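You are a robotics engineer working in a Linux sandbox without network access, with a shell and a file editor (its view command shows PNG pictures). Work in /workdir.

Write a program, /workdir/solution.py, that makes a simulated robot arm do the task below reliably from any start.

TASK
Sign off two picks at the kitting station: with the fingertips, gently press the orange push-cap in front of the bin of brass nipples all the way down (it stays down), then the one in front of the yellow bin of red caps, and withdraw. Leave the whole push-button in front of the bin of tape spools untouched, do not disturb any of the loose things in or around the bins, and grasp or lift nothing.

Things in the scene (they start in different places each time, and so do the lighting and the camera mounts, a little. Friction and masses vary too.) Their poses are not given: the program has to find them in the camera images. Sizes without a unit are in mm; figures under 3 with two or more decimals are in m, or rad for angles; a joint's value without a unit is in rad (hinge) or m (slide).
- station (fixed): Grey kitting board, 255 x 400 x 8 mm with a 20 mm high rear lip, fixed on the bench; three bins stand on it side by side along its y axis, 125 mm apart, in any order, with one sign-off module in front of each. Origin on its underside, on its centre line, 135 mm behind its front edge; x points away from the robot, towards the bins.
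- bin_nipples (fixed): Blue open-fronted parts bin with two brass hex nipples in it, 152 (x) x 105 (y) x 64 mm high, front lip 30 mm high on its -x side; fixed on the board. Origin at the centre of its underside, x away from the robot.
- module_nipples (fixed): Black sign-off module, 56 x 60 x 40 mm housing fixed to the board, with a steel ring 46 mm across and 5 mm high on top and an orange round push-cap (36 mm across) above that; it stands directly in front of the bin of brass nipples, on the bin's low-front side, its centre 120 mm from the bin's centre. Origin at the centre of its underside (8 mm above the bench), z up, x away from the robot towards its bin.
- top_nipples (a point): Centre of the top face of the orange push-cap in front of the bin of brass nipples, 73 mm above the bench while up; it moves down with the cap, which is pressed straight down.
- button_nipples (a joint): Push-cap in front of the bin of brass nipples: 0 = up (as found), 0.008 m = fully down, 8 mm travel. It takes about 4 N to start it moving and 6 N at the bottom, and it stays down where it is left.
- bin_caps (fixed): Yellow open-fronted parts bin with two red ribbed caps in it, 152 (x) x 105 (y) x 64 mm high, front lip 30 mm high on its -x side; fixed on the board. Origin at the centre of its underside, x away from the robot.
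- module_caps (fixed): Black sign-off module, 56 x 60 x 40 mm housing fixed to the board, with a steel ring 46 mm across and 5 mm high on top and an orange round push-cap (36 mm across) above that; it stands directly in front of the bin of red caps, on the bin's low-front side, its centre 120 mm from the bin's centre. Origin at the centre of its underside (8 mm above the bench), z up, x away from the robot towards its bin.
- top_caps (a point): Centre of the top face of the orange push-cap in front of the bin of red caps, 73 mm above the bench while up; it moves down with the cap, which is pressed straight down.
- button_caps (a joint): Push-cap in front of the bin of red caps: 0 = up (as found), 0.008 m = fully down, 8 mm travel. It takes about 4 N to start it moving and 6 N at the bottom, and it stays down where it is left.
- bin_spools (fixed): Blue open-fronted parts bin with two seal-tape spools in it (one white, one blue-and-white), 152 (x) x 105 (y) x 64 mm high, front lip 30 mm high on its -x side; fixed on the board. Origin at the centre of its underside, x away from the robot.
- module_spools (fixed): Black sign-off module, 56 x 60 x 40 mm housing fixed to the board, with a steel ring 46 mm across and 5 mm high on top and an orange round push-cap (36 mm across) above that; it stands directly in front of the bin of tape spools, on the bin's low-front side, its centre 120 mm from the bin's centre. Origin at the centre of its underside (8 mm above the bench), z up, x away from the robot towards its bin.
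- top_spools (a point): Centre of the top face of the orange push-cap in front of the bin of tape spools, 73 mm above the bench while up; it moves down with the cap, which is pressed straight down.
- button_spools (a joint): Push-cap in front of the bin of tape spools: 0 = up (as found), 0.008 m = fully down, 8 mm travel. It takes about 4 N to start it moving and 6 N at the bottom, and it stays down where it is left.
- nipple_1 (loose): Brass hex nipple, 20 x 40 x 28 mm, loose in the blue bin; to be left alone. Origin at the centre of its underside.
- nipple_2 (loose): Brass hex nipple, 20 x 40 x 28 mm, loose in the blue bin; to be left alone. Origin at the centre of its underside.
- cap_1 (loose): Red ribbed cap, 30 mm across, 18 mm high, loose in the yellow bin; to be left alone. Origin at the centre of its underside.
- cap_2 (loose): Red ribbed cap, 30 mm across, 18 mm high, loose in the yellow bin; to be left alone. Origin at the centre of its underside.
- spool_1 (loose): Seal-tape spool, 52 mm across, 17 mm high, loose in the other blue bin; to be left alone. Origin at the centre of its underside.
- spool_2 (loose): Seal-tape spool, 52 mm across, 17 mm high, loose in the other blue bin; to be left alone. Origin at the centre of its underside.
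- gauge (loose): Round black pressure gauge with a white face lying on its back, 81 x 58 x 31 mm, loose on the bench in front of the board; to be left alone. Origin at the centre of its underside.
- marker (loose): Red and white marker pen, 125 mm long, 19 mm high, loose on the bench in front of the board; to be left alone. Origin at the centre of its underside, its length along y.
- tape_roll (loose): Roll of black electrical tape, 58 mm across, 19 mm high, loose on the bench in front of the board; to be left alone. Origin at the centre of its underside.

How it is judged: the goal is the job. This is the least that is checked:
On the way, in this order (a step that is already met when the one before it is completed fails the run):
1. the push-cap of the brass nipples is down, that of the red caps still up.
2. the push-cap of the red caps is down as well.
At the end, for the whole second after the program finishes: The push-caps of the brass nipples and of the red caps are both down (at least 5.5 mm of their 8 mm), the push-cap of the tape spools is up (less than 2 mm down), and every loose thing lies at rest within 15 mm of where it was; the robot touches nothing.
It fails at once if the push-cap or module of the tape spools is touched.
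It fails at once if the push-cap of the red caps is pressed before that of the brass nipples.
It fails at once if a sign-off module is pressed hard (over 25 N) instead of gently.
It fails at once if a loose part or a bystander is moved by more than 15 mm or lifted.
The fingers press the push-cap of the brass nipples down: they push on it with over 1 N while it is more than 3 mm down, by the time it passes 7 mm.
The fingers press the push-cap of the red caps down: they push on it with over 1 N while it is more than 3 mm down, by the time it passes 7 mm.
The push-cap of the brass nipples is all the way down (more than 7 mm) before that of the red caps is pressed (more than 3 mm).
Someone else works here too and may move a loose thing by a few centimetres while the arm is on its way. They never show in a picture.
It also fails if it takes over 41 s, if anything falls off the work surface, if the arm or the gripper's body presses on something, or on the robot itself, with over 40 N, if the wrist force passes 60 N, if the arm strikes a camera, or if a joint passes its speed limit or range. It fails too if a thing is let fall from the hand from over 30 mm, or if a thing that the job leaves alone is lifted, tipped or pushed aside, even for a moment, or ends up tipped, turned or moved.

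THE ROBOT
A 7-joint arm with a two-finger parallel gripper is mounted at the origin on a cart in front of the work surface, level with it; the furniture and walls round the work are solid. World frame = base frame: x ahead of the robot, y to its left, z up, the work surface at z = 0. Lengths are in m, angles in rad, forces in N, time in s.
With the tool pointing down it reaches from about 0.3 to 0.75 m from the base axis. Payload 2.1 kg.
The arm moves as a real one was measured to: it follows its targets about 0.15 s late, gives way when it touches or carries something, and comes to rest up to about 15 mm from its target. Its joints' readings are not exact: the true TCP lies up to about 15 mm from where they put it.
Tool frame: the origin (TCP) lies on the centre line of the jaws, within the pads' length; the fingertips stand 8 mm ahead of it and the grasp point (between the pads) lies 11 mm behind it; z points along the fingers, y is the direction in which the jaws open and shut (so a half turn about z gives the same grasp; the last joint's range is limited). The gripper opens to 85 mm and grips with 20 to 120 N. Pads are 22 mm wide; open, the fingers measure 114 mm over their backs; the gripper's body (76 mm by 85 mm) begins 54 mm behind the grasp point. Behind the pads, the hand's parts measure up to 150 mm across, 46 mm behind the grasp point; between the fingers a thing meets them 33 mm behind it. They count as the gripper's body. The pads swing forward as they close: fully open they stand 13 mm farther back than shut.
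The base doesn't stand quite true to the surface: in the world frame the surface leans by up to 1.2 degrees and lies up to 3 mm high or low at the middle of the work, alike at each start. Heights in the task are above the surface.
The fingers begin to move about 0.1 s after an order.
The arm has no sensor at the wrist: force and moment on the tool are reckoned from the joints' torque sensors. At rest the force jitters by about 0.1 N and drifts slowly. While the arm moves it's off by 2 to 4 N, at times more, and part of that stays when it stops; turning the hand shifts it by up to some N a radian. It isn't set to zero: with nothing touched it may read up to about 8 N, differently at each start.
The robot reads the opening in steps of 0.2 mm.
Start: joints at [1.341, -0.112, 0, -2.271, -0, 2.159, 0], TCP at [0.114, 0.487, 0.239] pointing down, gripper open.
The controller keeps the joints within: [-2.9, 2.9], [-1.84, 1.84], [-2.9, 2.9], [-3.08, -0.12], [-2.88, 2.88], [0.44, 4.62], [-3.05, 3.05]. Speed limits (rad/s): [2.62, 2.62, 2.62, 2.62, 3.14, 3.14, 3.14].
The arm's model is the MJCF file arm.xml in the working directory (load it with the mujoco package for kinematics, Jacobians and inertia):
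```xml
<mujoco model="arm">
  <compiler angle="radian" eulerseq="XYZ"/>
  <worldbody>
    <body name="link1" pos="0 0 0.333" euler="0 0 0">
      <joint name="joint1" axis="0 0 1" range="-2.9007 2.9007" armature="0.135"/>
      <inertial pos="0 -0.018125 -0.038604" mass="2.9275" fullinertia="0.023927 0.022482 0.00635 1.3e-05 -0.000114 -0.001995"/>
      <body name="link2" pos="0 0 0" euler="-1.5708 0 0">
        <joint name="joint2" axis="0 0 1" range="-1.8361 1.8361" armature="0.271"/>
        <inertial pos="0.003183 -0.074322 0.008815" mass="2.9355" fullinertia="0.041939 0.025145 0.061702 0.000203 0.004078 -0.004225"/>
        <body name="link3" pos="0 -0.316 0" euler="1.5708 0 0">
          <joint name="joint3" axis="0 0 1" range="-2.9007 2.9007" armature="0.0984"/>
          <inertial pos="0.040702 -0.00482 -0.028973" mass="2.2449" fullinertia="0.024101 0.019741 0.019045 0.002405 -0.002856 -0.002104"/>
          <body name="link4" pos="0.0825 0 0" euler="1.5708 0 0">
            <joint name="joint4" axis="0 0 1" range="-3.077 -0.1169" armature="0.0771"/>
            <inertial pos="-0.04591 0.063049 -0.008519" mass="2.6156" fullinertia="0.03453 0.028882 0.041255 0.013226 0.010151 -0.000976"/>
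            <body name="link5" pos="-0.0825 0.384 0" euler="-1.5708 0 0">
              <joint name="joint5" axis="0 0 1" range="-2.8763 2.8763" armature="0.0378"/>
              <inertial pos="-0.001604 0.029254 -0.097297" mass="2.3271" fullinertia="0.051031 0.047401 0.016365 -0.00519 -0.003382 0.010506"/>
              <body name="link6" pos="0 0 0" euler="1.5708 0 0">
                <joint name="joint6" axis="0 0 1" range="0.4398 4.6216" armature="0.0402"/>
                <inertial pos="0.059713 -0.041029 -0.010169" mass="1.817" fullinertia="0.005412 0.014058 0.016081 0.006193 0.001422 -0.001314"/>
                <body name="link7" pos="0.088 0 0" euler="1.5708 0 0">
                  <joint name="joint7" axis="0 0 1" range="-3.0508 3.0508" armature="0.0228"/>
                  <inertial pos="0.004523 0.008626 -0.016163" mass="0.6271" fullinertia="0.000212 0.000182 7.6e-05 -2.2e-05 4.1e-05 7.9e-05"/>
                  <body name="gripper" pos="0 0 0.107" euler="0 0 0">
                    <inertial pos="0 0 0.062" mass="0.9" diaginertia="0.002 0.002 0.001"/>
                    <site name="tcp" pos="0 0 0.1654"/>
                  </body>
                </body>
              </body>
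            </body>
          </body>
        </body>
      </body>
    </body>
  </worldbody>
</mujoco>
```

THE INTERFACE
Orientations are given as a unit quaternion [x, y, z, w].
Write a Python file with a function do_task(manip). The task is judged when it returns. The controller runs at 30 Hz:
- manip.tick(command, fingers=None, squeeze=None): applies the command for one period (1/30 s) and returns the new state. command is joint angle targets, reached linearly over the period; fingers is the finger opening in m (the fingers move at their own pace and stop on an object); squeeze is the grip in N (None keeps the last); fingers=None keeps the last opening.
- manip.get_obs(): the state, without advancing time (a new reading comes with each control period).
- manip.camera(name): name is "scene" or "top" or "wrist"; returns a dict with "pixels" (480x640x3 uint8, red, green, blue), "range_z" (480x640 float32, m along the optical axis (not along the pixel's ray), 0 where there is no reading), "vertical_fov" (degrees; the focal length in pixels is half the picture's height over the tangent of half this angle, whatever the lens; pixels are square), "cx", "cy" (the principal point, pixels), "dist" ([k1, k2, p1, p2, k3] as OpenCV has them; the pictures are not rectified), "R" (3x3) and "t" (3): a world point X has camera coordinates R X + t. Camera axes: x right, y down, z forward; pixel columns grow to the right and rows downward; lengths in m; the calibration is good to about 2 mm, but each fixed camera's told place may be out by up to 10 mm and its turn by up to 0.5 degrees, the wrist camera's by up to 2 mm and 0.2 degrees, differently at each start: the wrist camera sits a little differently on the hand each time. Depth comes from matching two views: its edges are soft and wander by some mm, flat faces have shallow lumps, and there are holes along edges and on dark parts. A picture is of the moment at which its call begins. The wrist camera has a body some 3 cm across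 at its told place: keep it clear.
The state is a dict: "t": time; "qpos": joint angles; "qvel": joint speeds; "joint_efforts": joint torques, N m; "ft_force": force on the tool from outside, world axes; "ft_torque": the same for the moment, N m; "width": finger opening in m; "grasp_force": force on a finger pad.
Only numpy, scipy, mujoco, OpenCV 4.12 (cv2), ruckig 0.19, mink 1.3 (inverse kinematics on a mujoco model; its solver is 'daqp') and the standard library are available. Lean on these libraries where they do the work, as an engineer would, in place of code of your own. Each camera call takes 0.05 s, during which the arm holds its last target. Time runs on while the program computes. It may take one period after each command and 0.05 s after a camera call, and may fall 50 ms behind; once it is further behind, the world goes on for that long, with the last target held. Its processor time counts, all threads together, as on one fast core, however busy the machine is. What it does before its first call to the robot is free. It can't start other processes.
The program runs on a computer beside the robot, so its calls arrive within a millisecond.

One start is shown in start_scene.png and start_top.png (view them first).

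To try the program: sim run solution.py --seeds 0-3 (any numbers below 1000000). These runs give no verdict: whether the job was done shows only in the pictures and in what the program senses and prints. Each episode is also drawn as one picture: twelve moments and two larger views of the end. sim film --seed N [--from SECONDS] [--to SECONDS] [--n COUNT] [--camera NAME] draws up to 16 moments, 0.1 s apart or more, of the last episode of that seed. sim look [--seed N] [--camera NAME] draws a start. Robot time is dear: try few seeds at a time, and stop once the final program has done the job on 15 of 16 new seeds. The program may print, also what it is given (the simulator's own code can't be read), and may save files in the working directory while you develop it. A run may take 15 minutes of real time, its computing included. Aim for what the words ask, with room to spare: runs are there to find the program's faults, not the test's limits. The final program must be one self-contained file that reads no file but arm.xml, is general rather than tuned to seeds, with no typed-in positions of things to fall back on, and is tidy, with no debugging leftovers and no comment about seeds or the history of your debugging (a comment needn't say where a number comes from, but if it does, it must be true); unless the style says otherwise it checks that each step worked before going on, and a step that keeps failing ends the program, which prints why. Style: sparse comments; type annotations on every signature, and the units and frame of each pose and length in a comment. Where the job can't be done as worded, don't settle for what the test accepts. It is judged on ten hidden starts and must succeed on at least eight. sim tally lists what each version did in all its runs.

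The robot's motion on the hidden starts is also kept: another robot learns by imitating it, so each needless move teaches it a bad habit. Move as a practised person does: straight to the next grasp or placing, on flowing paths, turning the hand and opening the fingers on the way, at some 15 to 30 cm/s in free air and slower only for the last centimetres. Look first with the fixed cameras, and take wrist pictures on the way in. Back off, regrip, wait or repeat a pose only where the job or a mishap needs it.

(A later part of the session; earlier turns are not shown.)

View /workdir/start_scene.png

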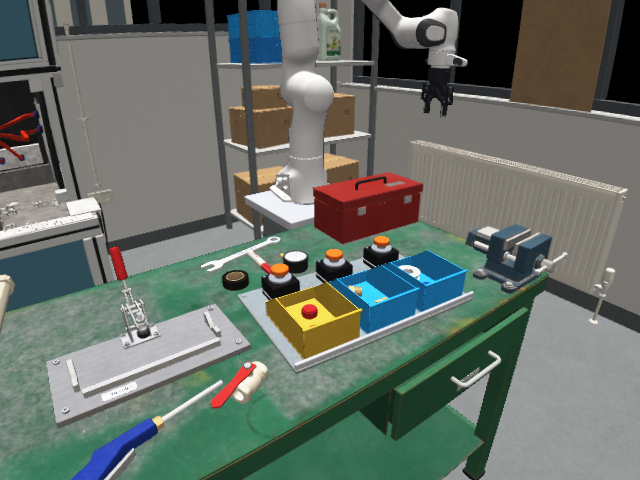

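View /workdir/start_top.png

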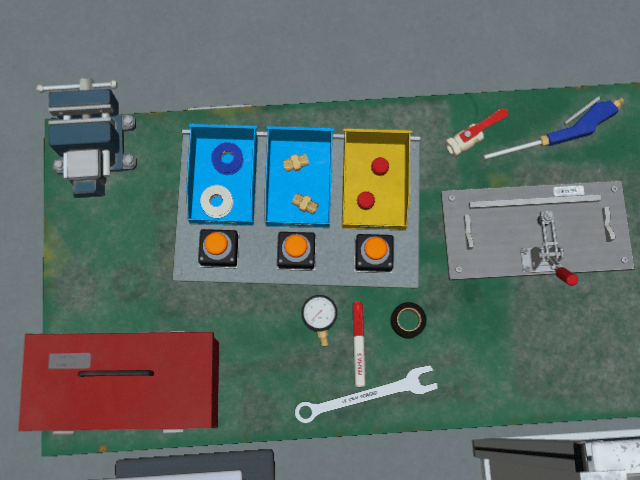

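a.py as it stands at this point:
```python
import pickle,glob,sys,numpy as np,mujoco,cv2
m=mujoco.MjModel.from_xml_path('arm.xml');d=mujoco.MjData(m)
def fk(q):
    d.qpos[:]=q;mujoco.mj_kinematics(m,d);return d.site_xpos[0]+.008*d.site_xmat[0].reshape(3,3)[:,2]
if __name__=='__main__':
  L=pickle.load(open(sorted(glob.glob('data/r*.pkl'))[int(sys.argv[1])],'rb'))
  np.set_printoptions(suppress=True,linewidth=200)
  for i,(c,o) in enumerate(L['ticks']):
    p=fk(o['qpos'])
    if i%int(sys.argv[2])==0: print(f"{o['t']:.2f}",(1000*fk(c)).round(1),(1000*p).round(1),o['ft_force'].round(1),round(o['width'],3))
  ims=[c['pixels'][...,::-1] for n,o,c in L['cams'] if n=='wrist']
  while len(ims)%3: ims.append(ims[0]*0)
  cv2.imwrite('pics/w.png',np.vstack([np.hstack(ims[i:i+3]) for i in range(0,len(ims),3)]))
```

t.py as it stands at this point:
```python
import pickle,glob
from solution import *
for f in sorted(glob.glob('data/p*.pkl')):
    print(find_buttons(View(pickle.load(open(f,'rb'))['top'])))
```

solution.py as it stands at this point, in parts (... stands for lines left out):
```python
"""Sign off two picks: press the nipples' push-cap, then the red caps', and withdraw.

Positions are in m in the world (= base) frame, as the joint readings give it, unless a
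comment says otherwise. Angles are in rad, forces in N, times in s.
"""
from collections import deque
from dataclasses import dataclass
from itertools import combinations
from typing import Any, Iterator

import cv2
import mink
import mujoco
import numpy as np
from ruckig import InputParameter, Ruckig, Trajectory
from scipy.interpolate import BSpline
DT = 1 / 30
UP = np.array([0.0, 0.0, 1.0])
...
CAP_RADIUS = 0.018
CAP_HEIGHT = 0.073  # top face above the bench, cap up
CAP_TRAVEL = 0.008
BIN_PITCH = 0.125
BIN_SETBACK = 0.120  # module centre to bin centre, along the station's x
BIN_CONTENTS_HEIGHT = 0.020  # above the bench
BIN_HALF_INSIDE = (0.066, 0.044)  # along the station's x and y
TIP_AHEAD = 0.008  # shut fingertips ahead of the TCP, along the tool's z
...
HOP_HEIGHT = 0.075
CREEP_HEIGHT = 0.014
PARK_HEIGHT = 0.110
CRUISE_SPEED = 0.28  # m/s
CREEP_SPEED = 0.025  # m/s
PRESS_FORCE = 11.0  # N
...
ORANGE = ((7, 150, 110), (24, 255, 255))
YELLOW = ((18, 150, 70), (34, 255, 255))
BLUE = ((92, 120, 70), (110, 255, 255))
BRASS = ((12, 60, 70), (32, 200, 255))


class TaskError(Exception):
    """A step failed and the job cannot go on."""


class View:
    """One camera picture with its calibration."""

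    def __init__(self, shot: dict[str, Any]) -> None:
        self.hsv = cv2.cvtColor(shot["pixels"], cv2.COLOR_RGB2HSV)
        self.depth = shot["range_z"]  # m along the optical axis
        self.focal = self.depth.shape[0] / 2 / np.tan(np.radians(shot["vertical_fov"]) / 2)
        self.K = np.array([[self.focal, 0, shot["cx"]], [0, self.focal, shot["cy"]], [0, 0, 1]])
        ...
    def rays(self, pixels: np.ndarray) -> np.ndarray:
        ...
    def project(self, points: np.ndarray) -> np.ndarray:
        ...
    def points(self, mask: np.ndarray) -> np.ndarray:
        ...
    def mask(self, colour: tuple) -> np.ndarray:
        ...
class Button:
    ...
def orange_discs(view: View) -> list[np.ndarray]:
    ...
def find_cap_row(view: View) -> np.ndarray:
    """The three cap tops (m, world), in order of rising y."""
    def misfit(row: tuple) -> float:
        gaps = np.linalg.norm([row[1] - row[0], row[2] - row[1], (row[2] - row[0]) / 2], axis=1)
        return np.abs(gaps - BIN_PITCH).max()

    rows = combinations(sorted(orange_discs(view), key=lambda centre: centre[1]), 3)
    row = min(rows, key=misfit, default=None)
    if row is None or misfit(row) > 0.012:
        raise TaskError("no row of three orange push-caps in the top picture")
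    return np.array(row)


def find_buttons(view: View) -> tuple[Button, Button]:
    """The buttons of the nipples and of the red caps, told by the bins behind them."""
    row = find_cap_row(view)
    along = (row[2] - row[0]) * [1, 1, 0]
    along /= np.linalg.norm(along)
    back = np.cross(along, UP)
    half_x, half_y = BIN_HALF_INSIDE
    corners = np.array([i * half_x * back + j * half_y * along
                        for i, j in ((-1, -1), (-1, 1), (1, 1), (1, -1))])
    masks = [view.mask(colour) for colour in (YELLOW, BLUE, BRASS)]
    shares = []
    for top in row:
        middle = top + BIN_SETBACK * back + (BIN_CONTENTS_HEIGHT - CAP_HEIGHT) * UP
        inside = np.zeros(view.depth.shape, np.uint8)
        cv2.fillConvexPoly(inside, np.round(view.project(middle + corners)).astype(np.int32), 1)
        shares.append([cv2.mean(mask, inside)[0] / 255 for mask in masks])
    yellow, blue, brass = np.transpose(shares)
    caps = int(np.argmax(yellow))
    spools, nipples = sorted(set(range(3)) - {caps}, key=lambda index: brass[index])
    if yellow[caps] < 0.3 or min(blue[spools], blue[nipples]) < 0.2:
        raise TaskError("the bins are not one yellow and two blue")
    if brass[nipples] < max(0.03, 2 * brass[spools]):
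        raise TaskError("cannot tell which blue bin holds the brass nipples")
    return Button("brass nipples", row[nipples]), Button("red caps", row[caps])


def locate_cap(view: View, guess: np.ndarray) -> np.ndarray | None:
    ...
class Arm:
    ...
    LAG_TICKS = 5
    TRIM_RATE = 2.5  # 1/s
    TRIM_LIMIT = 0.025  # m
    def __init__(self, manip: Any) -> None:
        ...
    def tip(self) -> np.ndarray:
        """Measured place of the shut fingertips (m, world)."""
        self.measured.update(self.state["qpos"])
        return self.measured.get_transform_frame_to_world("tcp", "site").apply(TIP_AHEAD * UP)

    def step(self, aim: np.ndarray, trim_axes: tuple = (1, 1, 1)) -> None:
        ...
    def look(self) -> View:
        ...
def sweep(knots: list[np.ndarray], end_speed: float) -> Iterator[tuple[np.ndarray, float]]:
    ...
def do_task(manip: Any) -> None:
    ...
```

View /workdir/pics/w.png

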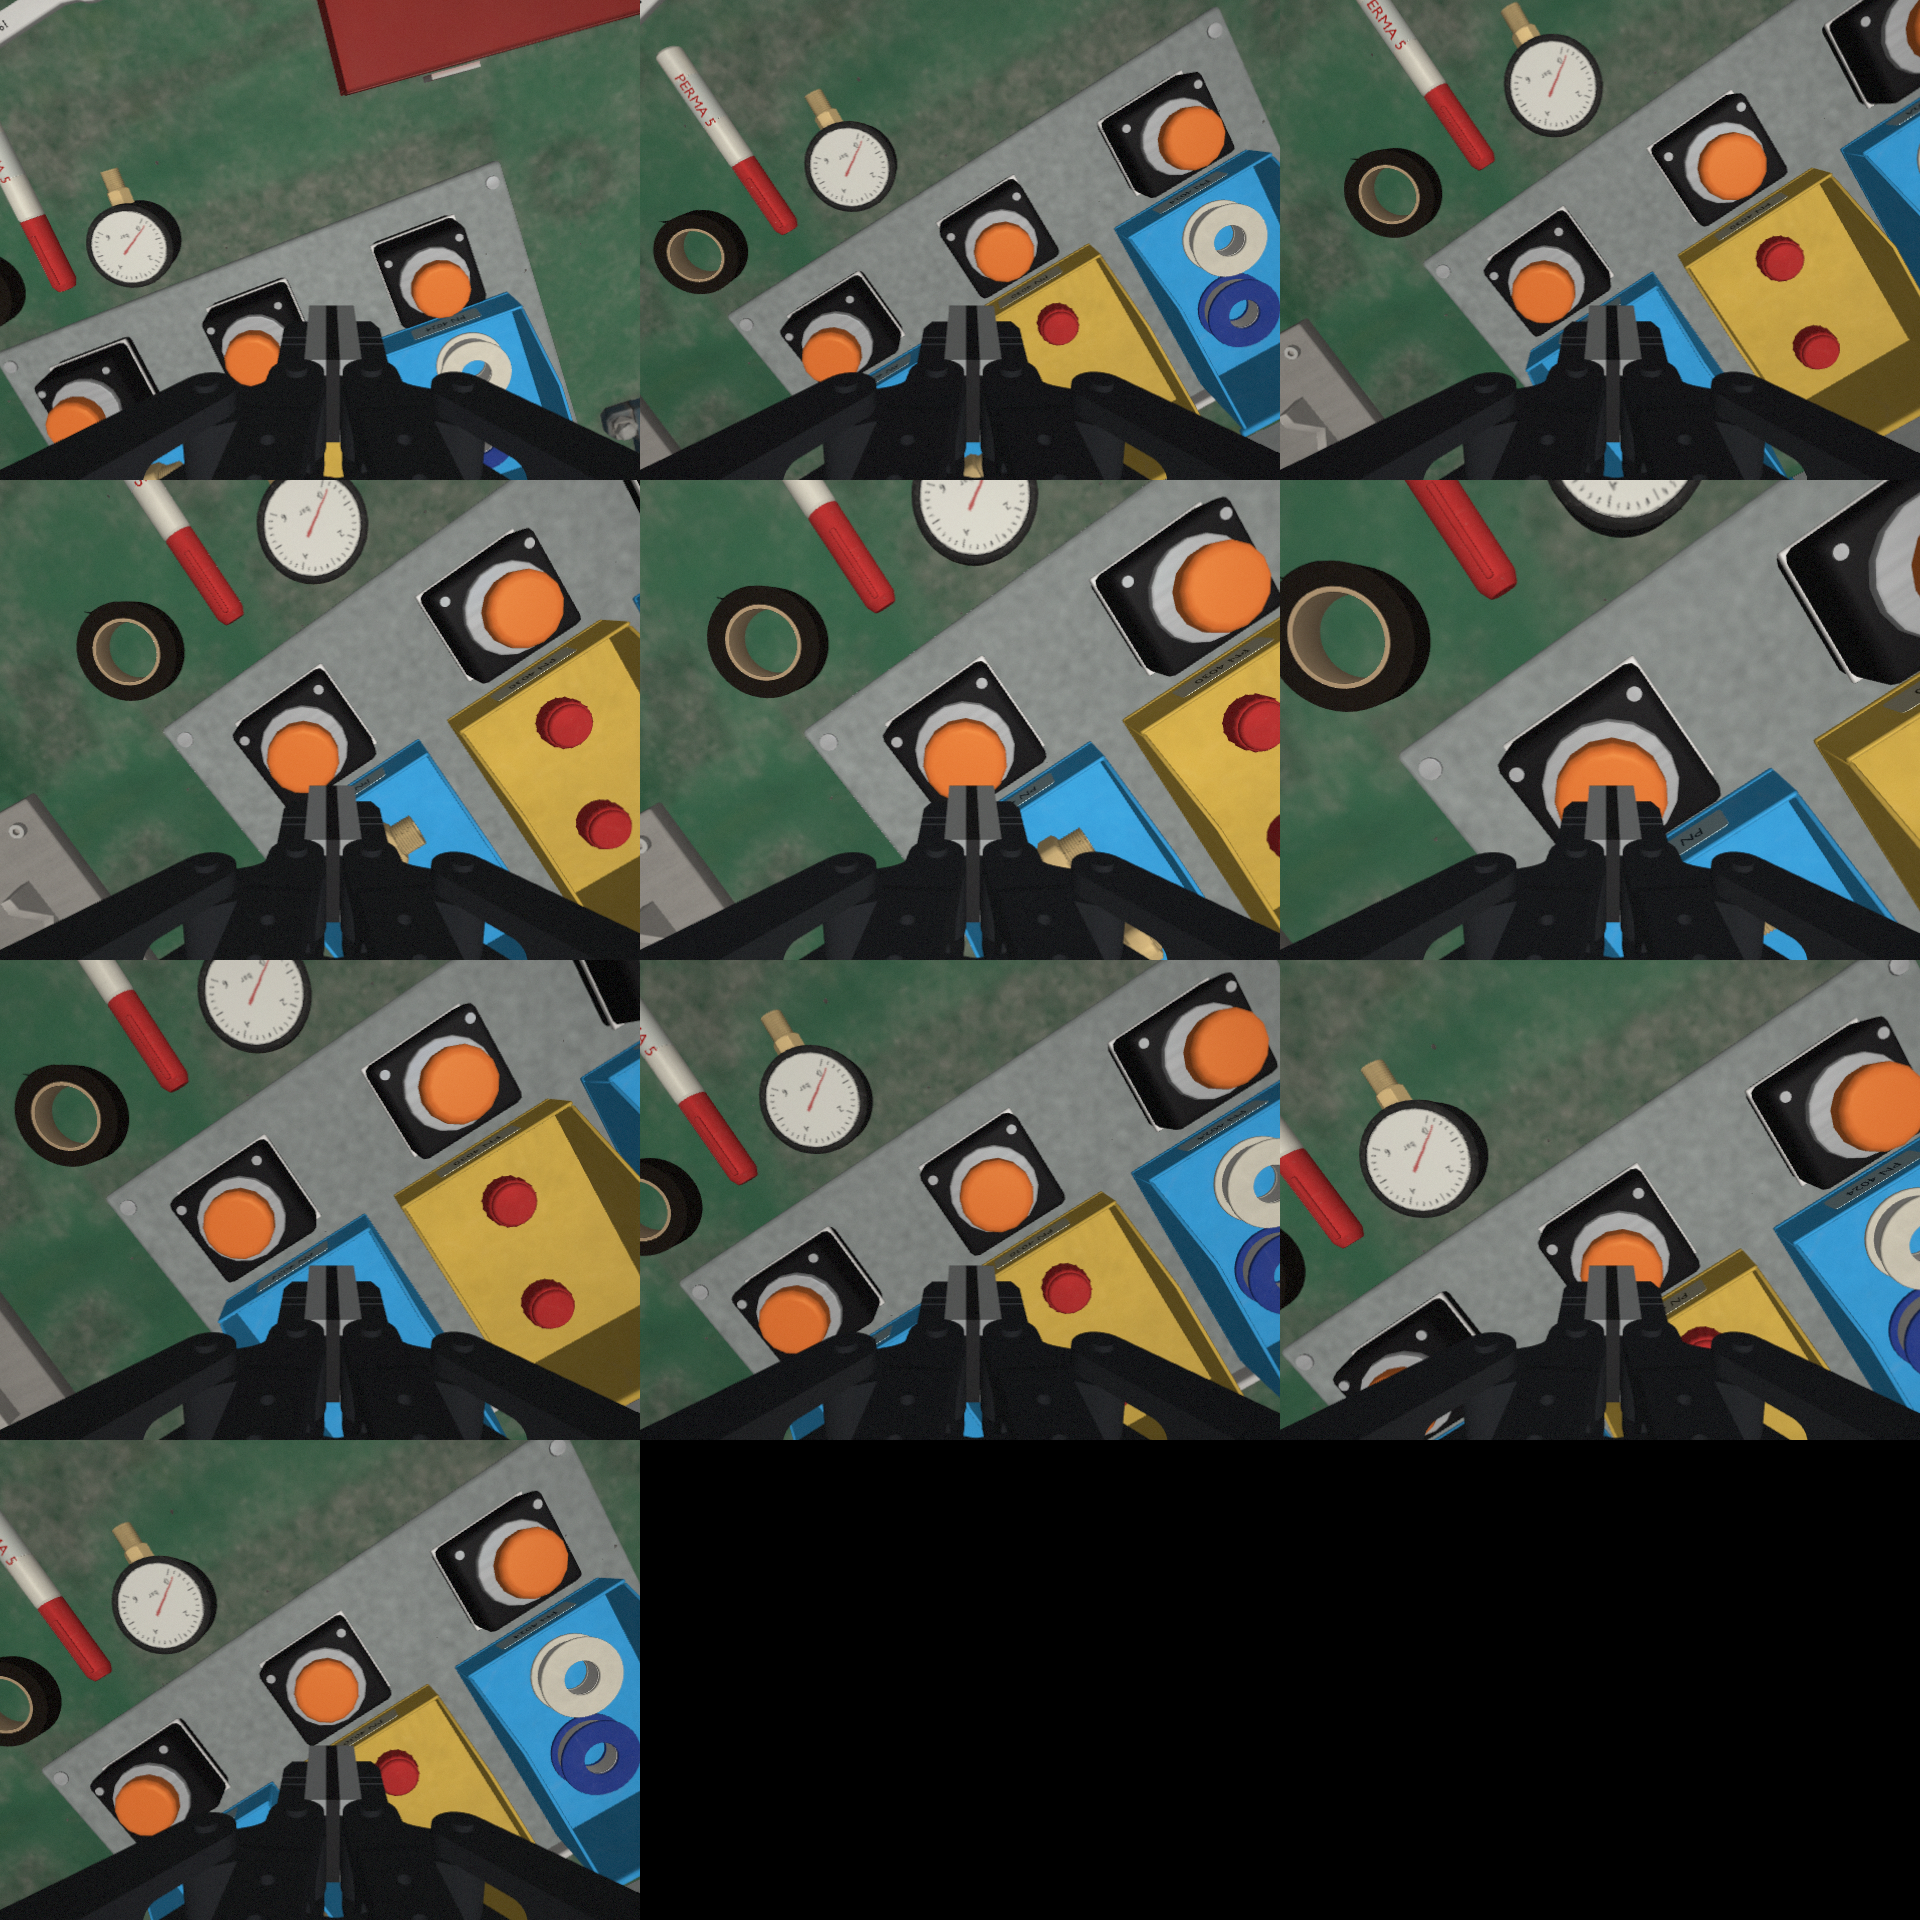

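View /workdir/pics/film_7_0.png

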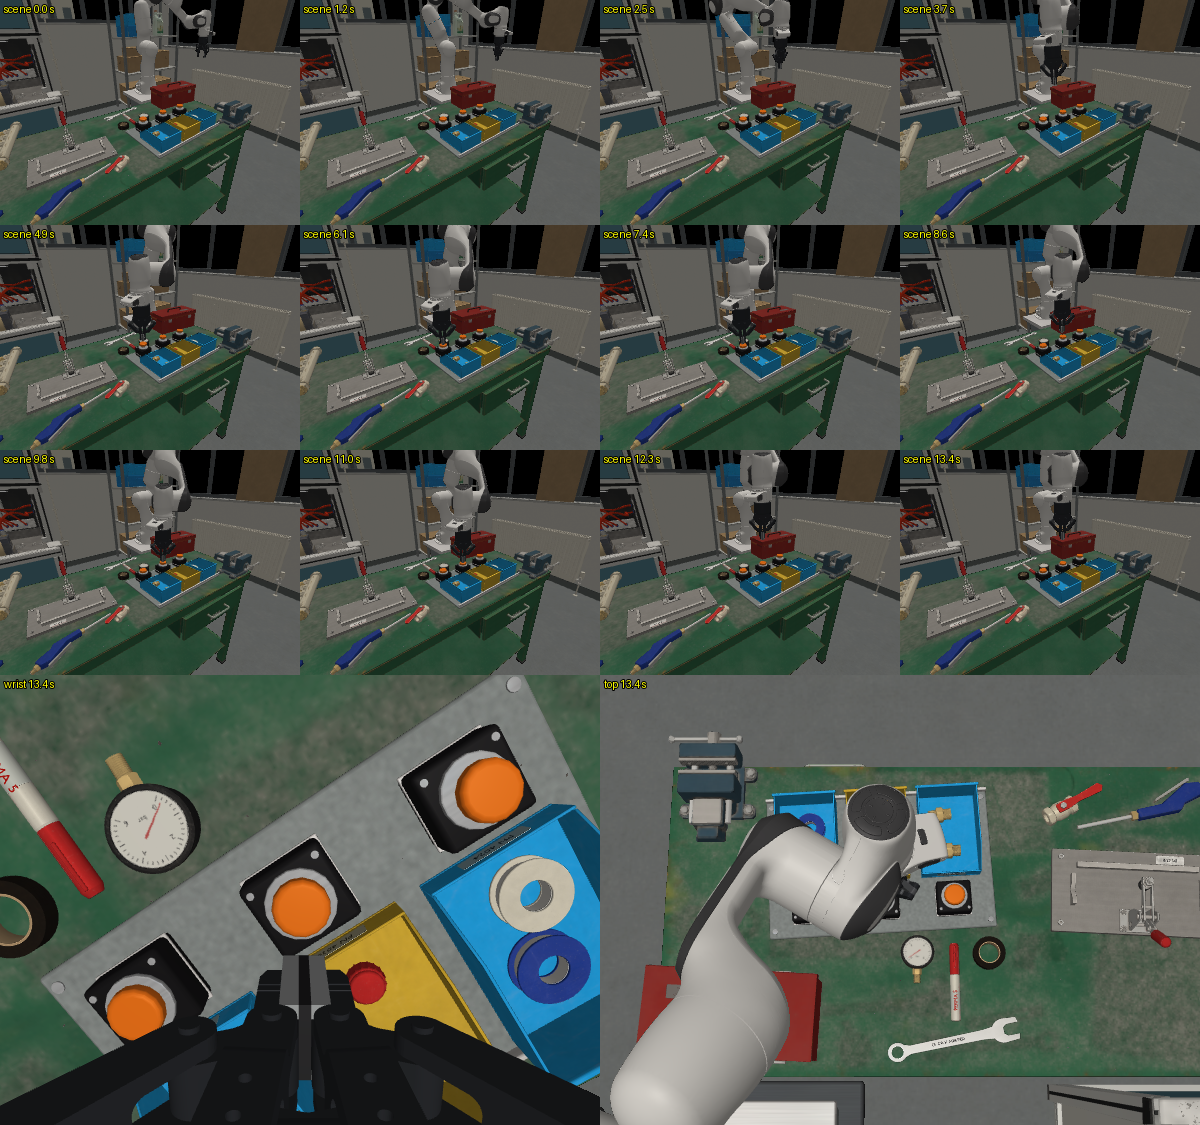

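```bash
cd /workdir; cat > f.py <<'E'
import pickle,glob,numpy as np,sys
L=pickle.load(open(sorted(glob.glob('data/r*.pkl'))[int(sys.argv[1])],'rb'))
C=np.array([c for c,o in L['ticks']]);Q=np.array([o['qpos'] for c,o in L['ticks']]);V=np.array([o['qvel'] for c,o in L['ticks']]);T=np.array([o['t'] for c,o in L['ticks']])
A=np.gradient(V,T,axis=0);ok=(T<5.3)|((T>7.4)&(T<9.1))|(T>11.1)
for j in range(7):
    X=np.c_[V[:,j],A[:,j],np.tanh(V[:,j]/.01),np.ones(len(T))][ok];y=(C-Q)[ok,j]
    w=np.linalg.lstsq(X,y,rcond=None)[0];print(j+1,w.round(4),np.std(y-X@w).round(4),(Q[:,j].min().round(2),Q[:,j].max().round(2)))
E
python3 f.py -1
```

```text
1 [0.1531 0.0121 0.0143 0.0045] 0.0126 (np.float64(-0.09), np.float64(1.34))
2 [ 0.2065  0.0206  0.0116 -0.003 ] 0.013 (np.float64(-0.71), np.float64(0.56))
3 [0.1696 0.0095 0.0053 0.0082] 0.0112 (np.float64(-0.9), np.float64(0.0))
4 [ 0.2162  0.0204  0.0051 -0.0009] 0.0159 (np.float64(-2.75), np.float64(-1.88))
5 [0.1857 0.0123 0.014  0.0059] 0.0082 (np.float64(-0.31), np.float64(0.39))
6 [ 0.1358  0.0158  0.0118 -0.0002] 0.0148 (np.float64(2.06), np.float64(2.43))
7 [0.1376 0.0115 0.0356 0.0089] 0.0152 (np.float64(-0.33), np.float64(0.13))
```

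```bash
cd /workdir; cat > solution.py <<'E'
"""Sign off two picks: press the nipples' push-cap, then the red caps', and withdraw.

Positions and lengths are in m in the world (= base) frame unless a comment says otherwise;
angles are in rad, forces in N, times in s.
"""
from collections import deque
from dataclasses import dataclass
from itertools import combinations
from typing import Any

import cv2
import mink
import mujoco
import numpy as np
from ruckig import InputParameter, Ruckig, Trajectory
from scipy.interpolate import BSpline

DT = 1 / 30  # s, control period
SHOT_TIME = 0.05  # s, camera call
UP = np.array([0.0, 0.0, 1.0])  # world

# Station and hand, m.
CAP_RADIUS = 0.018
CAP_HEIGHT = 0.073  # top face above the bench, cap up
BIN_PITCH = 0.125  # along the station's y
BIN_SETBACK = 0.120  # module centre to bin centre, along the station's x
BIN_HALF_INSIDE = (0.066, 0.044)  # along the station's x and y
PARTS_HEIGHT = 0.020  # above the bench
TIP_AHEAD = 0.008  # shut fingertips ahead of the TCP, along the tool's z

# Heights above a raised cap's top face, m along world z.
TRANSIT_HEIGHT = 0.140
HOP_HEIGHT = 0.060
CREEP_HEIGHT = 0.008
PARK_HEIGHT = 0.100

# Depths below a raised cap's top face, m along world z; the travel is 0.008.
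DOWN_DEPTH = 0.005
DEPTH_LIMIT = 0.014

TRANSIT_SPEED = 0.28  # m/s
HOP_SPEED = 0.18  # m/s
CREEP_SPEED = 0.025  # m/s

# Rise of the upward force on the tool, N.
SEATED_FORCE = 9.5
FORCE_LIMIT = 16.0

ATTEMPTS = 3

# OpenCV HSV bounds.
ORANGE_FROM_TOP = ((7, 150, 110), (24, 255, 255))
ORANGE_FROM_WRIST = ((6, 130, 90), (19, 255, 255))
YELLOW = ((18, 150, 70), (34, 255, 255))
BLUE = ((92, 120, 70), (110, 255, 255))
BRASS = ((12, 60, 70), (32, 200, 255))


class TaskError(Exception):
    """A step failed and the job cannot go on."""


@dataclass(eq=False)
class Button:
    name: str
    top: np.ndarray  # m, world: centre of the cap's top face while up
    sighted: bool = False  # top was measured with the wrist camera
    touched: bool = False
    down: bool = False
    failures: int = 0

    def fail(self, why: str) -> None:
        self.down = False
        self.failures += 1
        print(f"Push-cap of the {self.name}: {why}")
        if self.failures >= ATTEMPTS:
            raise TaskError(f"the push-cap of the {self.name} failed {ATTEMPTS} times")


class View:
    """One camera picture with its calibration."""

    def __init__(self, shot: dict[str, Any]) -> None:
        self.hsv = cv2.cvtColor(shot["pixels"], cv2.COLOR_RGB2HSV)
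        self.depth = shot["range_z"]  # m along the optical axis
        self.focal = self.depth.shape[0] / 2 / np.tan(np.radians(shot["vertical_fov"]) / 2)
        self.K = np.array([[self.focal, 0, shot["cx"]], [0, self.focal, shot["cy"]], [0, 0, 1]])
        self.dist = np.asarray(shot["dist"], float)
        self.R, self.t = np.asarray(shot["R"], float), np.asarray(shot["t"], float)  # world to camera, m

    def mask(self, colour: tuple) -> np.ndarray:
        return cv2.inRange(self.hsv, *colour)

    def project(self, points: np.ndarray) -> np.ndarray:
        """(column, row) pixels of points (m, world)."""
        return cv2.projectPoints(points, cv2.Rodrigues(self.R)[0], self.t, self.K, self.dist)[0][:, 0]

    def blobs(self, colour: tuple, min_pixels: int) -> list[np.ndarray]:
        """For each patch of this colour, its points (m, world) that have a depth reading."""
        _, labels, stats, _ = cv2.connectedComponentsWithStats(self.mask(colour))
        clouds = []
        for label in 1 + np.flatnonzero(stats[1:, cv2.CC_STAT_AREA] >= min_pixels):
            rows, cols = np.nonzero((labels == label) & (self.depth > 0))
            if len(rows) >= min_pixels:
                pixels = np.column_stack([cols, rows]).astype(float)
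                flat = cv2.undistortPoints(pixels[:, None], self.K, self.dist)[:, 0]
                in_camera = np.column_stack([flat, np.ones(len(flat))]) * self.depth[rows, cols, None]
                clouds.append((in_camera - self.t) @ self.R)
        return clouds


def find_cap_row(view: View) -> np.ndarray:
    """The three cap tops (m, world) in the top picture, in order of rising y."""
    centres = []
    for points in view.blobs(ORANGE_FROM_TOP, 100):
        centre = np.median(points, axis=0)
        radius = np.percentile(np.linalg.norm((points - centre)[:, :2], axis=1), 90)
        if abs(radius - CAP_RADIUS) < 0.006 and abs(centre[2] - CAP_HEIGHT) < 0.03:
            centres.append(centre)

    def misfit(row: tuple) -> float:
        gaps = np.linalg.norm([row[1] - row[0], row[2] - row[1], (row[2] - row[0]) / 2], axis=1)
        return np.abs(gaps - BIN_PITCH).max()

    row = min(combinations(sorted(centres, key=lambda centre: centre[1]), 3), key=misfit, default=None)
    if row is None or misfit(row) > 0.012:
        raise TaskError("no row of three orange push-caps in the top picture")
    return np.array(row)


def read_station(view: View) -> tuple[list[Button], float]:
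    """The buttons in pressing order, and the heading of the station's x (rad about world z)."""
    row = find_cap_row(view)
    along = (row[2] - row[0]) * [1, 1, 0]
    along /= np.linalg.norm(along)
    back = np.cross(along, UP)
    half_x, half_y = BIN_HALF_INSIDE
    corners = np.array([i * half_x * back + j * half_y * along
                        for i, j in ((-1, -1), (-1, 1), (1, 1), (1, -1))])
    masks = [view.mask(colour) for colour in (YELLOW, BLUE, BRASS)]
    shares = []
    for top in row:
        middle = top + BIN_SETBACK * back + (PARTS_HEIGHT - CAP_HEIGHT) * UP
        inside = np.zeros(view.depth.shape, np.uint8)
        cv2.fillConvexPoly(inside, np.round(view.project(middle + corners)).astype(np.int32), 1)
        shares.append([cv2.mean(mask, inside)[0] / 255 for mask in masks])
    yellow, blue, brass = np.transpose(shares)
    caps = int(np.argmax(yellow))
    spools, nipples = sorted(set(range(3)) - {caps}, key=lambda index: brass[index])
    if yellow[caps] < 0.3 or min(blue[spools], blue[nipples]) < 0.2:
        raise TaskError("the bins are not one yellow and two blue")
    if brass[nipples] < max(0.03, 2 * brass[spools]):
        raise TaskError("cannot tell which blue bin holds the brass nipples")
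    buttons = [Button("brass nipples", row[nipples]), Button("red caps", row[caps])]
    return buttons, float(np.arctan2(back[1], back[0]))


def survey_station(manip: Any) -> tuple[list[Button], float]:
    for _ in range(ATTEMPTS - 1):
        try:
            return read_station(View(manip.camera("top")))
        except TaskError as error:
            print(f"Looking again: {error}")
    return read_station(View(manip.camera("top")))


def find_cap_faces(view: View) -> list[np.ndarray]:
    """Centres (m, world) of the cap tops that a wrist picture shows nearly whole."""
    centres = []
    for points in view.blobs(ORANGE_FROM_WRIST, 800):
        height = np.median(points[:, 2])
        face = points[np.abs(points[:, 2] - height) < 0.003, :2] / CAP_RADIUS
        if len(face) < len(points) / 2:
            continue
        outline = cv2.convexHull(face.astype(np.float32))
        centre, radius = cv2.minEnclosingCircle(outline)  # in cap radii
        if abs(radius - 1) < 0.2 and cv2.contourArea(outline) > 0.7 * np.pi:
            centres.append(np.append(np.multiply(centre, CAP_RADIUS), height))
    return centres


class Path:
    """A spline through free air with a jerk-limited speed profile."""

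    def __init__(self, controls: list[np.ndarray], speed: float, end_speed: float) -> None:
        """controls: control points (m, world); speeds in m/s."""
        degree = min(3, len(controls) - 1)
        knots = np.r_[[0] * degree, np.linspace(0, 1, len(controls) - degree + 1), [1] * degree]
        self.curve = BSpline(knots, np.array(controls), degree)
        self.grid = np.linspace(0, 1, 400)
        steps = np.linalg.norm(np.diff(self.curve(self.grid), axis=0), axis=1)
        self.distances = np.r_[0, np.cumsum(steps)]  # m along the path
        self.length = self.distances[-1]
        order = InputParameter(1)
        order.target_position, order.target_velocity = [self.length], [end_speed]
        order.max_velocity, order.max_acceleration, order.max_jerk = [speed], [0.4], [3.0]
        self.profile = Trajectory(1)
        Ruckig(1).calculate(order, self.profile)
        self.duration = self.profile.duration

    def at(self, time: float) -> tuple[np.ndarray, float]:
        """The point (m, world) at this time, and the length (m) left to go."""
        covered = self.profile.at_time(min(time, self.duration))[0][0]
        return self.curve(np.interp(covered, self.distances, self.grid)), self.length - covered


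class Arm:
    """Steers the shut fingertips with the tool pointing down."""

    LAG_TICKS = 6
    TRIM_RATE = 2.0  # 1/s
    TRIM_LIMIT = 0.025  # m on each world axis

    def __init__(self, manip: Any) -> None:
        model = mujoco.MjModel.from_xml_path("arm.xml")
        self.manip = manip
        self.state = manip.get_obs()
        self.commanded = mink.Configuration(model, self.state["qpos"])
        self.measured = mink.Configuration(model, self.state["qpos"])
        self.hand_task = mink.FrameTask("tcp", "site", position_cost=1.0, orientation_cost=1.0)
        self.elbow_task = mink.PostureTask(model, cost=[0, 0, 0.1, 0, 0, 0, 0])
        self.elbow_task.set_target(self.state["qpos"])
        self.limits = [mink.ConfigurationLimit(model)]
        self.heading = self.pose().rotation().compute_yaw_radians()  # rad: tool x about world z
        self.aim = self.tip()  # m, world: where the fingertips are meant to be
        self.trim = np.zeros(3)  # m, world: added to the aim to cancel the tracking error
        self.aims = deque([self.aim] * self.LAG_TICKS, self.LAG_TICKS)
        self.forces = deque([self.state["ft_force"][2]], 10)  # N along world z, latest last

    def pose(self) -> mink.SE3:
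        """Measured TCP pose (m, world)."""
        self.measured.update(self.state["qpos"])
        return self.measured.get_transform_frame_to_world("tcp", "site")

    def tip(self) -> np.ndarray:
        """Measured place of the shut fingertips (m, world)."""
        return self.pose().apply(np.array([0, 0, TIP_AHEAD]))

    def retrim(self) -> None:
        """Integrate the error across the direction of travel; along it, it is mostly lag."""
        error = self.aims[0] - self.tip()
        travel = self.aims[1] - self.aims[0]
        error -= travel * (error @ travel) / (travel @ travel + 1e-12)
        self.trim = np.clip(self.trim + self.TRIM_RATE * DT * error, -self.TRIM_LIMIT, self.TRIM_LIMIT)

    def step(self, aim: np.ndarray) -> None:
        """Send the fingertips towards aim (m, world) for one period."""
        self.aim = aim
        self.aims.append(aim)
        rotation = mink.SO3.from_z_radians(self.heading) @ mink.SO3.from_x_radians(np.pi)
        tcp = aim + self.trim + TIP_AHEAD * UP
        self.hand_task.set_target(mink.SE3.from_rotation_and_translation(rotation, tcp))
        for _ in range(2):
            velocity = mink.solve_ik(self.commanded, [self.hand_task, self.elbow_task], DT, "daqp",
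                                     limits=self.limits)
            self.commanded.integrate_inplace(velocity, DT)
        self.state = self.manip.tick(self.commanded.q, fingers=0.0, squeeze=40.0)
        self.forces.append(self.state["ft_force"][2])


class Job:
    """Presses the buttons in order, checking each by feel and then by sight."""

    def __init__(self, arm: Arm, buttons: list[Button], heading: float) -> None:
        self.arm = arm
        self.buttons = buttons
        self.heading = heading  # rad about world z
        self.unconfirmed: Button | None = None  # felt to be down, not yet seen to be

    def next_button(self) -> Button | None:
        return next((button for button in self.buttons if not button.down), None)

    def run(self) -> None:
        while button := self.next_button():
            if not self.approach(button):
                button.fail("not seen by the wrist camera")
            elif button is self.next_button():
                self.press(button)
            if not button.sighted or self.next_button() in (None, button):
                self.withdraw(button)
                self.look()

    def look(self) -> list[Button]:
        """Update the buttons from a wrist picture and return those it shows."""
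        faces = find_cap_faces(View(self.arm.manip.camera("wrist")))
        seen = []
        for button in self.buttons:
            face = next((face for face in faces if np.linalg.norm(face - button.top) < 0.05), None)
            if face is None:
                continue
            seen.append(button)
            if not button.touched:
                correction = face - button.top
                for other in self.buttons:
                    if other is button or not other.sighted:
                        other.top = other.top + correction
                button.sighted = True
            elif button is self.unconfirmed:
                self.unconfirmed = None
                drop = button.top[2] - face[2]
                if drop < DOWN_DEPTH:
                    button.fail(f"seen only {1000 * drop:.1f} mm down")
                else:
                    print(f"Push-cap of the {button.name}: seen {1000 * drop:.1f} mm down")
        return seen

    def plan(self, top: np.ndarray) -> Path:
        """A path from the present aim that ends coming straight down on top (m, world)."""
        start = self.arm.aim
        end = top + CREEP_HEIGHT * UP
        if np.linalg.norm((top - start)[:2]) < 0.05:
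            return Path([start, (start + end) / 2 * UP + end * [1, 1, 0], end], HOP_SPEED, CREEP_SPEED)
        if start[2] - top[2] < HOP_HEIGHT:
            crest = top[2] + HOP_HEIGHT
            controls = [start, start + 0.035 * UP, np.append(start[:2], crest),
                        np.append(top[:2], crest), end + 0.030 * UP, end]
            return Path(controls, HOP_SPEED, CREEP_SPEED)
        over = top + TRANSIT_HEIGHT * UP
        middle = (start + over) / 2
        middle[:2] *= 1 + 0.05 / np.linalg.norm(middle[:2])  # bows the path away from the base
        return Path([start, middle, over, end + 0.055 * UP, end], TRANSIT_SPEED, CREEP_SPEED)

    def approach(self, button: Button) -> bool:
        """Glide to just above the cap, taking wrist pictures on the way; False if it is never seen."""
        arm = self.arm
        planned_top, start, start_heading = button.top, arm.tip(), arm.heading
        path = self.plan(planned_top)
        shift = np.zeros(3)  # m, world: the part of the cap's correction applied so far
        clock, last_look, left, looked_close = 0.0, -np.inf, path.length, False
        while clock < path.duration:
            tip = arm.tip()
            gap = np.linalg.norm((button.top - tip)[:2])  # m, horizontal
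            close = gap < 0.070
            want_aim = not looked_close and (close or (gap < 0.140 and not button.sighted))
            want_check = self.unconfirmed is not None and 0.055 < np.linalg.norm((tip - start)[:2]) < 0.110
            look = (want_aim or want_check) and clock - last_look > 0.25

            # The target stands still during a picture, so it leads a little before and catches up after.
            clock += DT + look * SHOT_TIME / 2
            was_left = left
            point, left = path.at(clock)
            shift += (button.top - planned_top - shift) * min(1, (was_left - left) / max(was_left - 0.025, 1e-4))
            turned = np.sin(np.pi / 2 * min(1, (path.length - left) / (0.8 * path.length))) ** 2
            arm.heading = start_heading + turned * (self.heading - start_heading)
            if clock > 1.0:
                arm.retrim()
            arm.step(point + shift)

            if arm.forces[-1] - np.median(arm.forces) > FORCE_LIMIT:
                raise TaskError(f"bumped into something on the way to the push-cap of the {button.name}")
            if look:
                looked_close = (button in self.look() and close) or looked_close
                clock += SHOT_TIME / 2
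                last_look = clock
            if not button.sighted and left < 0.040:
                return False
        return True

    def press(self, button: Button) -> None:
        """Push straight down until the cap is felt to sit on its stop."""
        arm = self.arm
        if arm.state["width"] > 0.003:
            raise TaskError("the fingers did not shut")
        button.touched = True
        unloaded = np.median(arm.forces)
        depths = deque(maxlen=3)  # m below the raised top, along world z
        for _ in range(round(4.0 / DT)):
            load = np.mean(list(arm.forces)[-2:]) - unloaded
            depths.append(button.top[2] - arm.tip()[2])
            stalled = depths[-1] - depths[0] < 0.0003
            if depths[-1] > DEPTH_LIMIT:
                break
            if load > FORCE_LIMIT or (load > SEATED_FORCE and stalled and depths[-1] > DOWN_DEPTH):
                button.down = depths[-1] > DOWN_DEPTH / 2
                break
            if depths[-1] < -0.002:
                arm.retrim()
            speed = CREEP_SPEED * np.clip(1 - 0.7 * load / FORCE_LIMIT, 0.3, 1)
            arm.step(arm.aim - speed * DT * UP)
        report = f"{load:.1f} N at {1000 * depths[-1]:.1f} mm down"
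        if button.down:
            self.unconfirmed = button
            print(f"Push-cap of the {button.name}: on its stop, {report}")
        else:
            button.fail(f"stop not felt, {report}")

    def withdraw(self, button: Button) -> None:
        """Rise straight up clear of the station and come to rest."""
        arm = self.arm
        height = max(button.top[2] + PARK_HEIGHT, arm.aim[2] + 0.010)  # m, world z
        path = Path([arm.aim, np.append(arm.aim[:2], height)], HOP_SPEED, 0.0)
        for clock in np.arange(DT, path.duration + arm.LAG_TICKS * DT, DT):
            arm.step(path.at(clock)[0])
        if arm.tip()[2] < button.top[2] + PARK_HEIGHT / 2:
            print("The hand did not rise clear of the station")


def do_task(manip: Any) -> None:
    arm = Arm(manip)
    job = None
    try:
        job = Job(arm, *survey_station(manip))
        job.run()
        print("Both picks are signed off")
    except TaskError as error:
        print(f"Stopped: {error}")
        if job is not None:
            job.withdraw(job.buttons[0])
E
cat > b.py <<'E'
import pickle,glob,sys,numpy as np,cv2,time
from a import fk
from solution import *
np.set_printoptions(suppress=True,linewidth=200,precision=1)
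fs=sorted(glob.glob('data/r*.pkl'))[-int(sys.argv[1]):]
rows=[]
for f in fs:
    L=pickle.load(open(f,'rb'))
    T=np.array([o['t'] for c,o in L['ticks']]);P=np.array([fk(o['qpos']) for c,o in L['ticks']])*1000;F=np.array([o['ft_force'][2] for c,o in L['ticks']])
    bs,h=read_station(View(L['cams'][0][2]));out=[]
    W=[(o['t'],find_cap_faces(View(c)),c) for n,o,c in L['cams'] if n=='wrist']
    for b in bs:
        seen=[(t,x*1000) for t,fa,c in W for x in fa if np.linalg.norm(x-b.top)<.05]
        near=np.flatnonzero(np.linalg.norm(P[:,:2]-seen[0][1][:2],axis=1)<20);i=near[np.argmin(P[near,2])]
        top=[x for t,x in seen if t<T[i]][-1]
        k=near[P[near,2]<top[2]][0]
        out.append(f"corr{top-1000*b.top} off{(P[i]-top)} v{(P[k-3,2]-P[k-1,2])*15:.0f} n{len(seen)}")
    gaps=np.diff(T);print(*out,'looks',[round(t,1) for t,_,_ in W],'maxgap',gaps.max().round(3))
    im=np.full((260,1500,3),255,np.uint8)
    S=np.linalg.norm(np.diff(P,axis=0),axis=1)/gaps
    pl=lambda x,y,c:cv2.polylines(im,[np.c_[x,y].astype(np.int32)],False,c,1,cv2.LINE_AA)
    pl(500-P[:,1],290-P[:,2],(0,0,0));pl(500-P[:,1],560-P[:,0],(0,140,0));pl(950+T[1:]*48,250-S*.6,(255,0,0));pl(950+T*48,150-(F-F[0])*8,(0,0,255))
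    rows.append(im)
cv2.imwrite('pics/tr.png',np.vstack(rows[:6]))
E
python3 t.py 2>/dev/null; cat solution.py wrap.py > dbg.py && sim run dbg.py --seeds 1-3 && python3 b.py 3
```

View /workdir/pics/tr.png

```text
seed 1: ran (11.15 s)
  peaks (forces smoothed over 0.04 s; joint_speed as a share of its limit): {'wrist_N': 13.42, 'joint_speed': 0.27}
  printed:
    Push-cap of the brass nipples: on its stop, 11.3 N at 9.9 mm down
    Push-cap of the brass nipples: seen 9.7 mm down
    Push-cap of the red caps: on its stop, 10.8 N at 9.6 mm down
    Push-cap of the red caps: seen 8.7 mm down
    Both picks are signed off
seed 2: ran (11.0 s)
  peaks (forces smoothed over 0.04 s; joint_speed as a share of its limit): {'wrist_N': 12.43, 'joint_speed': 0.31}
  printed:
    Push-cap of the brass nipples: on its stop, 12.0 N at 9.2 mm down
    Push-cap of the brass nipples: seen 9.2 mm down
    Push-cap of the red caps: on its stop, 11.3 N at 9.0 mm down
    Push-cap of the red caps: seen 8.5 mm down
    Both picks are signed off
seed 3: ran (11.55 s)
  peaks (forces smoothed over 0.04 s; joint_speed as a share of its limit): {'wrist_N': 12.85, 'joint_speed': 0.34}
  printed:
    Push-cap of the brass nipples: on its stop, 11.6 N at 10.7 mm down
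    Push-cap of the brass nipples: seen 8.2 mm down
    Push-cap of the red caps: on its stop, 10.9 N at 8.7 mm down
    Push-cap of the red caps: seen 6.5 mm down
    Both picks are signed off
seed 1 drawn, picture: /workdir/pics/film_10_1.png
seed 2 drawn, picture: /workdir/pics/film_10_2.png
seed 3 drawn, picture: /workdir/pics/film_10_3.png
3 run
corr[ 7.5 -2.2 10.7] off[  1.1  -0.1 -10.7] v27 n4 corr[ 9.5 -1.9  7.3] off[-2.8 -0.9 -8.7] v27 n3 looks [3.5, 3.8, 6.8, 10.2] maxgap 0.083
corr[ 19.4 -18.2  16.8] off[  1.9   0.4 -10. ] v28 n4 corr[ 15.7 -22.3  19.6] off[ 0.3  2.1 -9.6] v27 n3 looks [2.6, 3.0, 5.8, 6.2, 6.5, 9.8] maxgap 0.083
corr[  4.7 -10.    3.7] off[ 1.7 -0.1 -9.3] v28 n5 corr[  2.9 -11.    3.7] off[ 1.   1.5 -9. ] v25 n2 looks [3.1, 3.4, 5.3, 5.7, 6.0, 6.4, 9.7] maxgap 0.083
```

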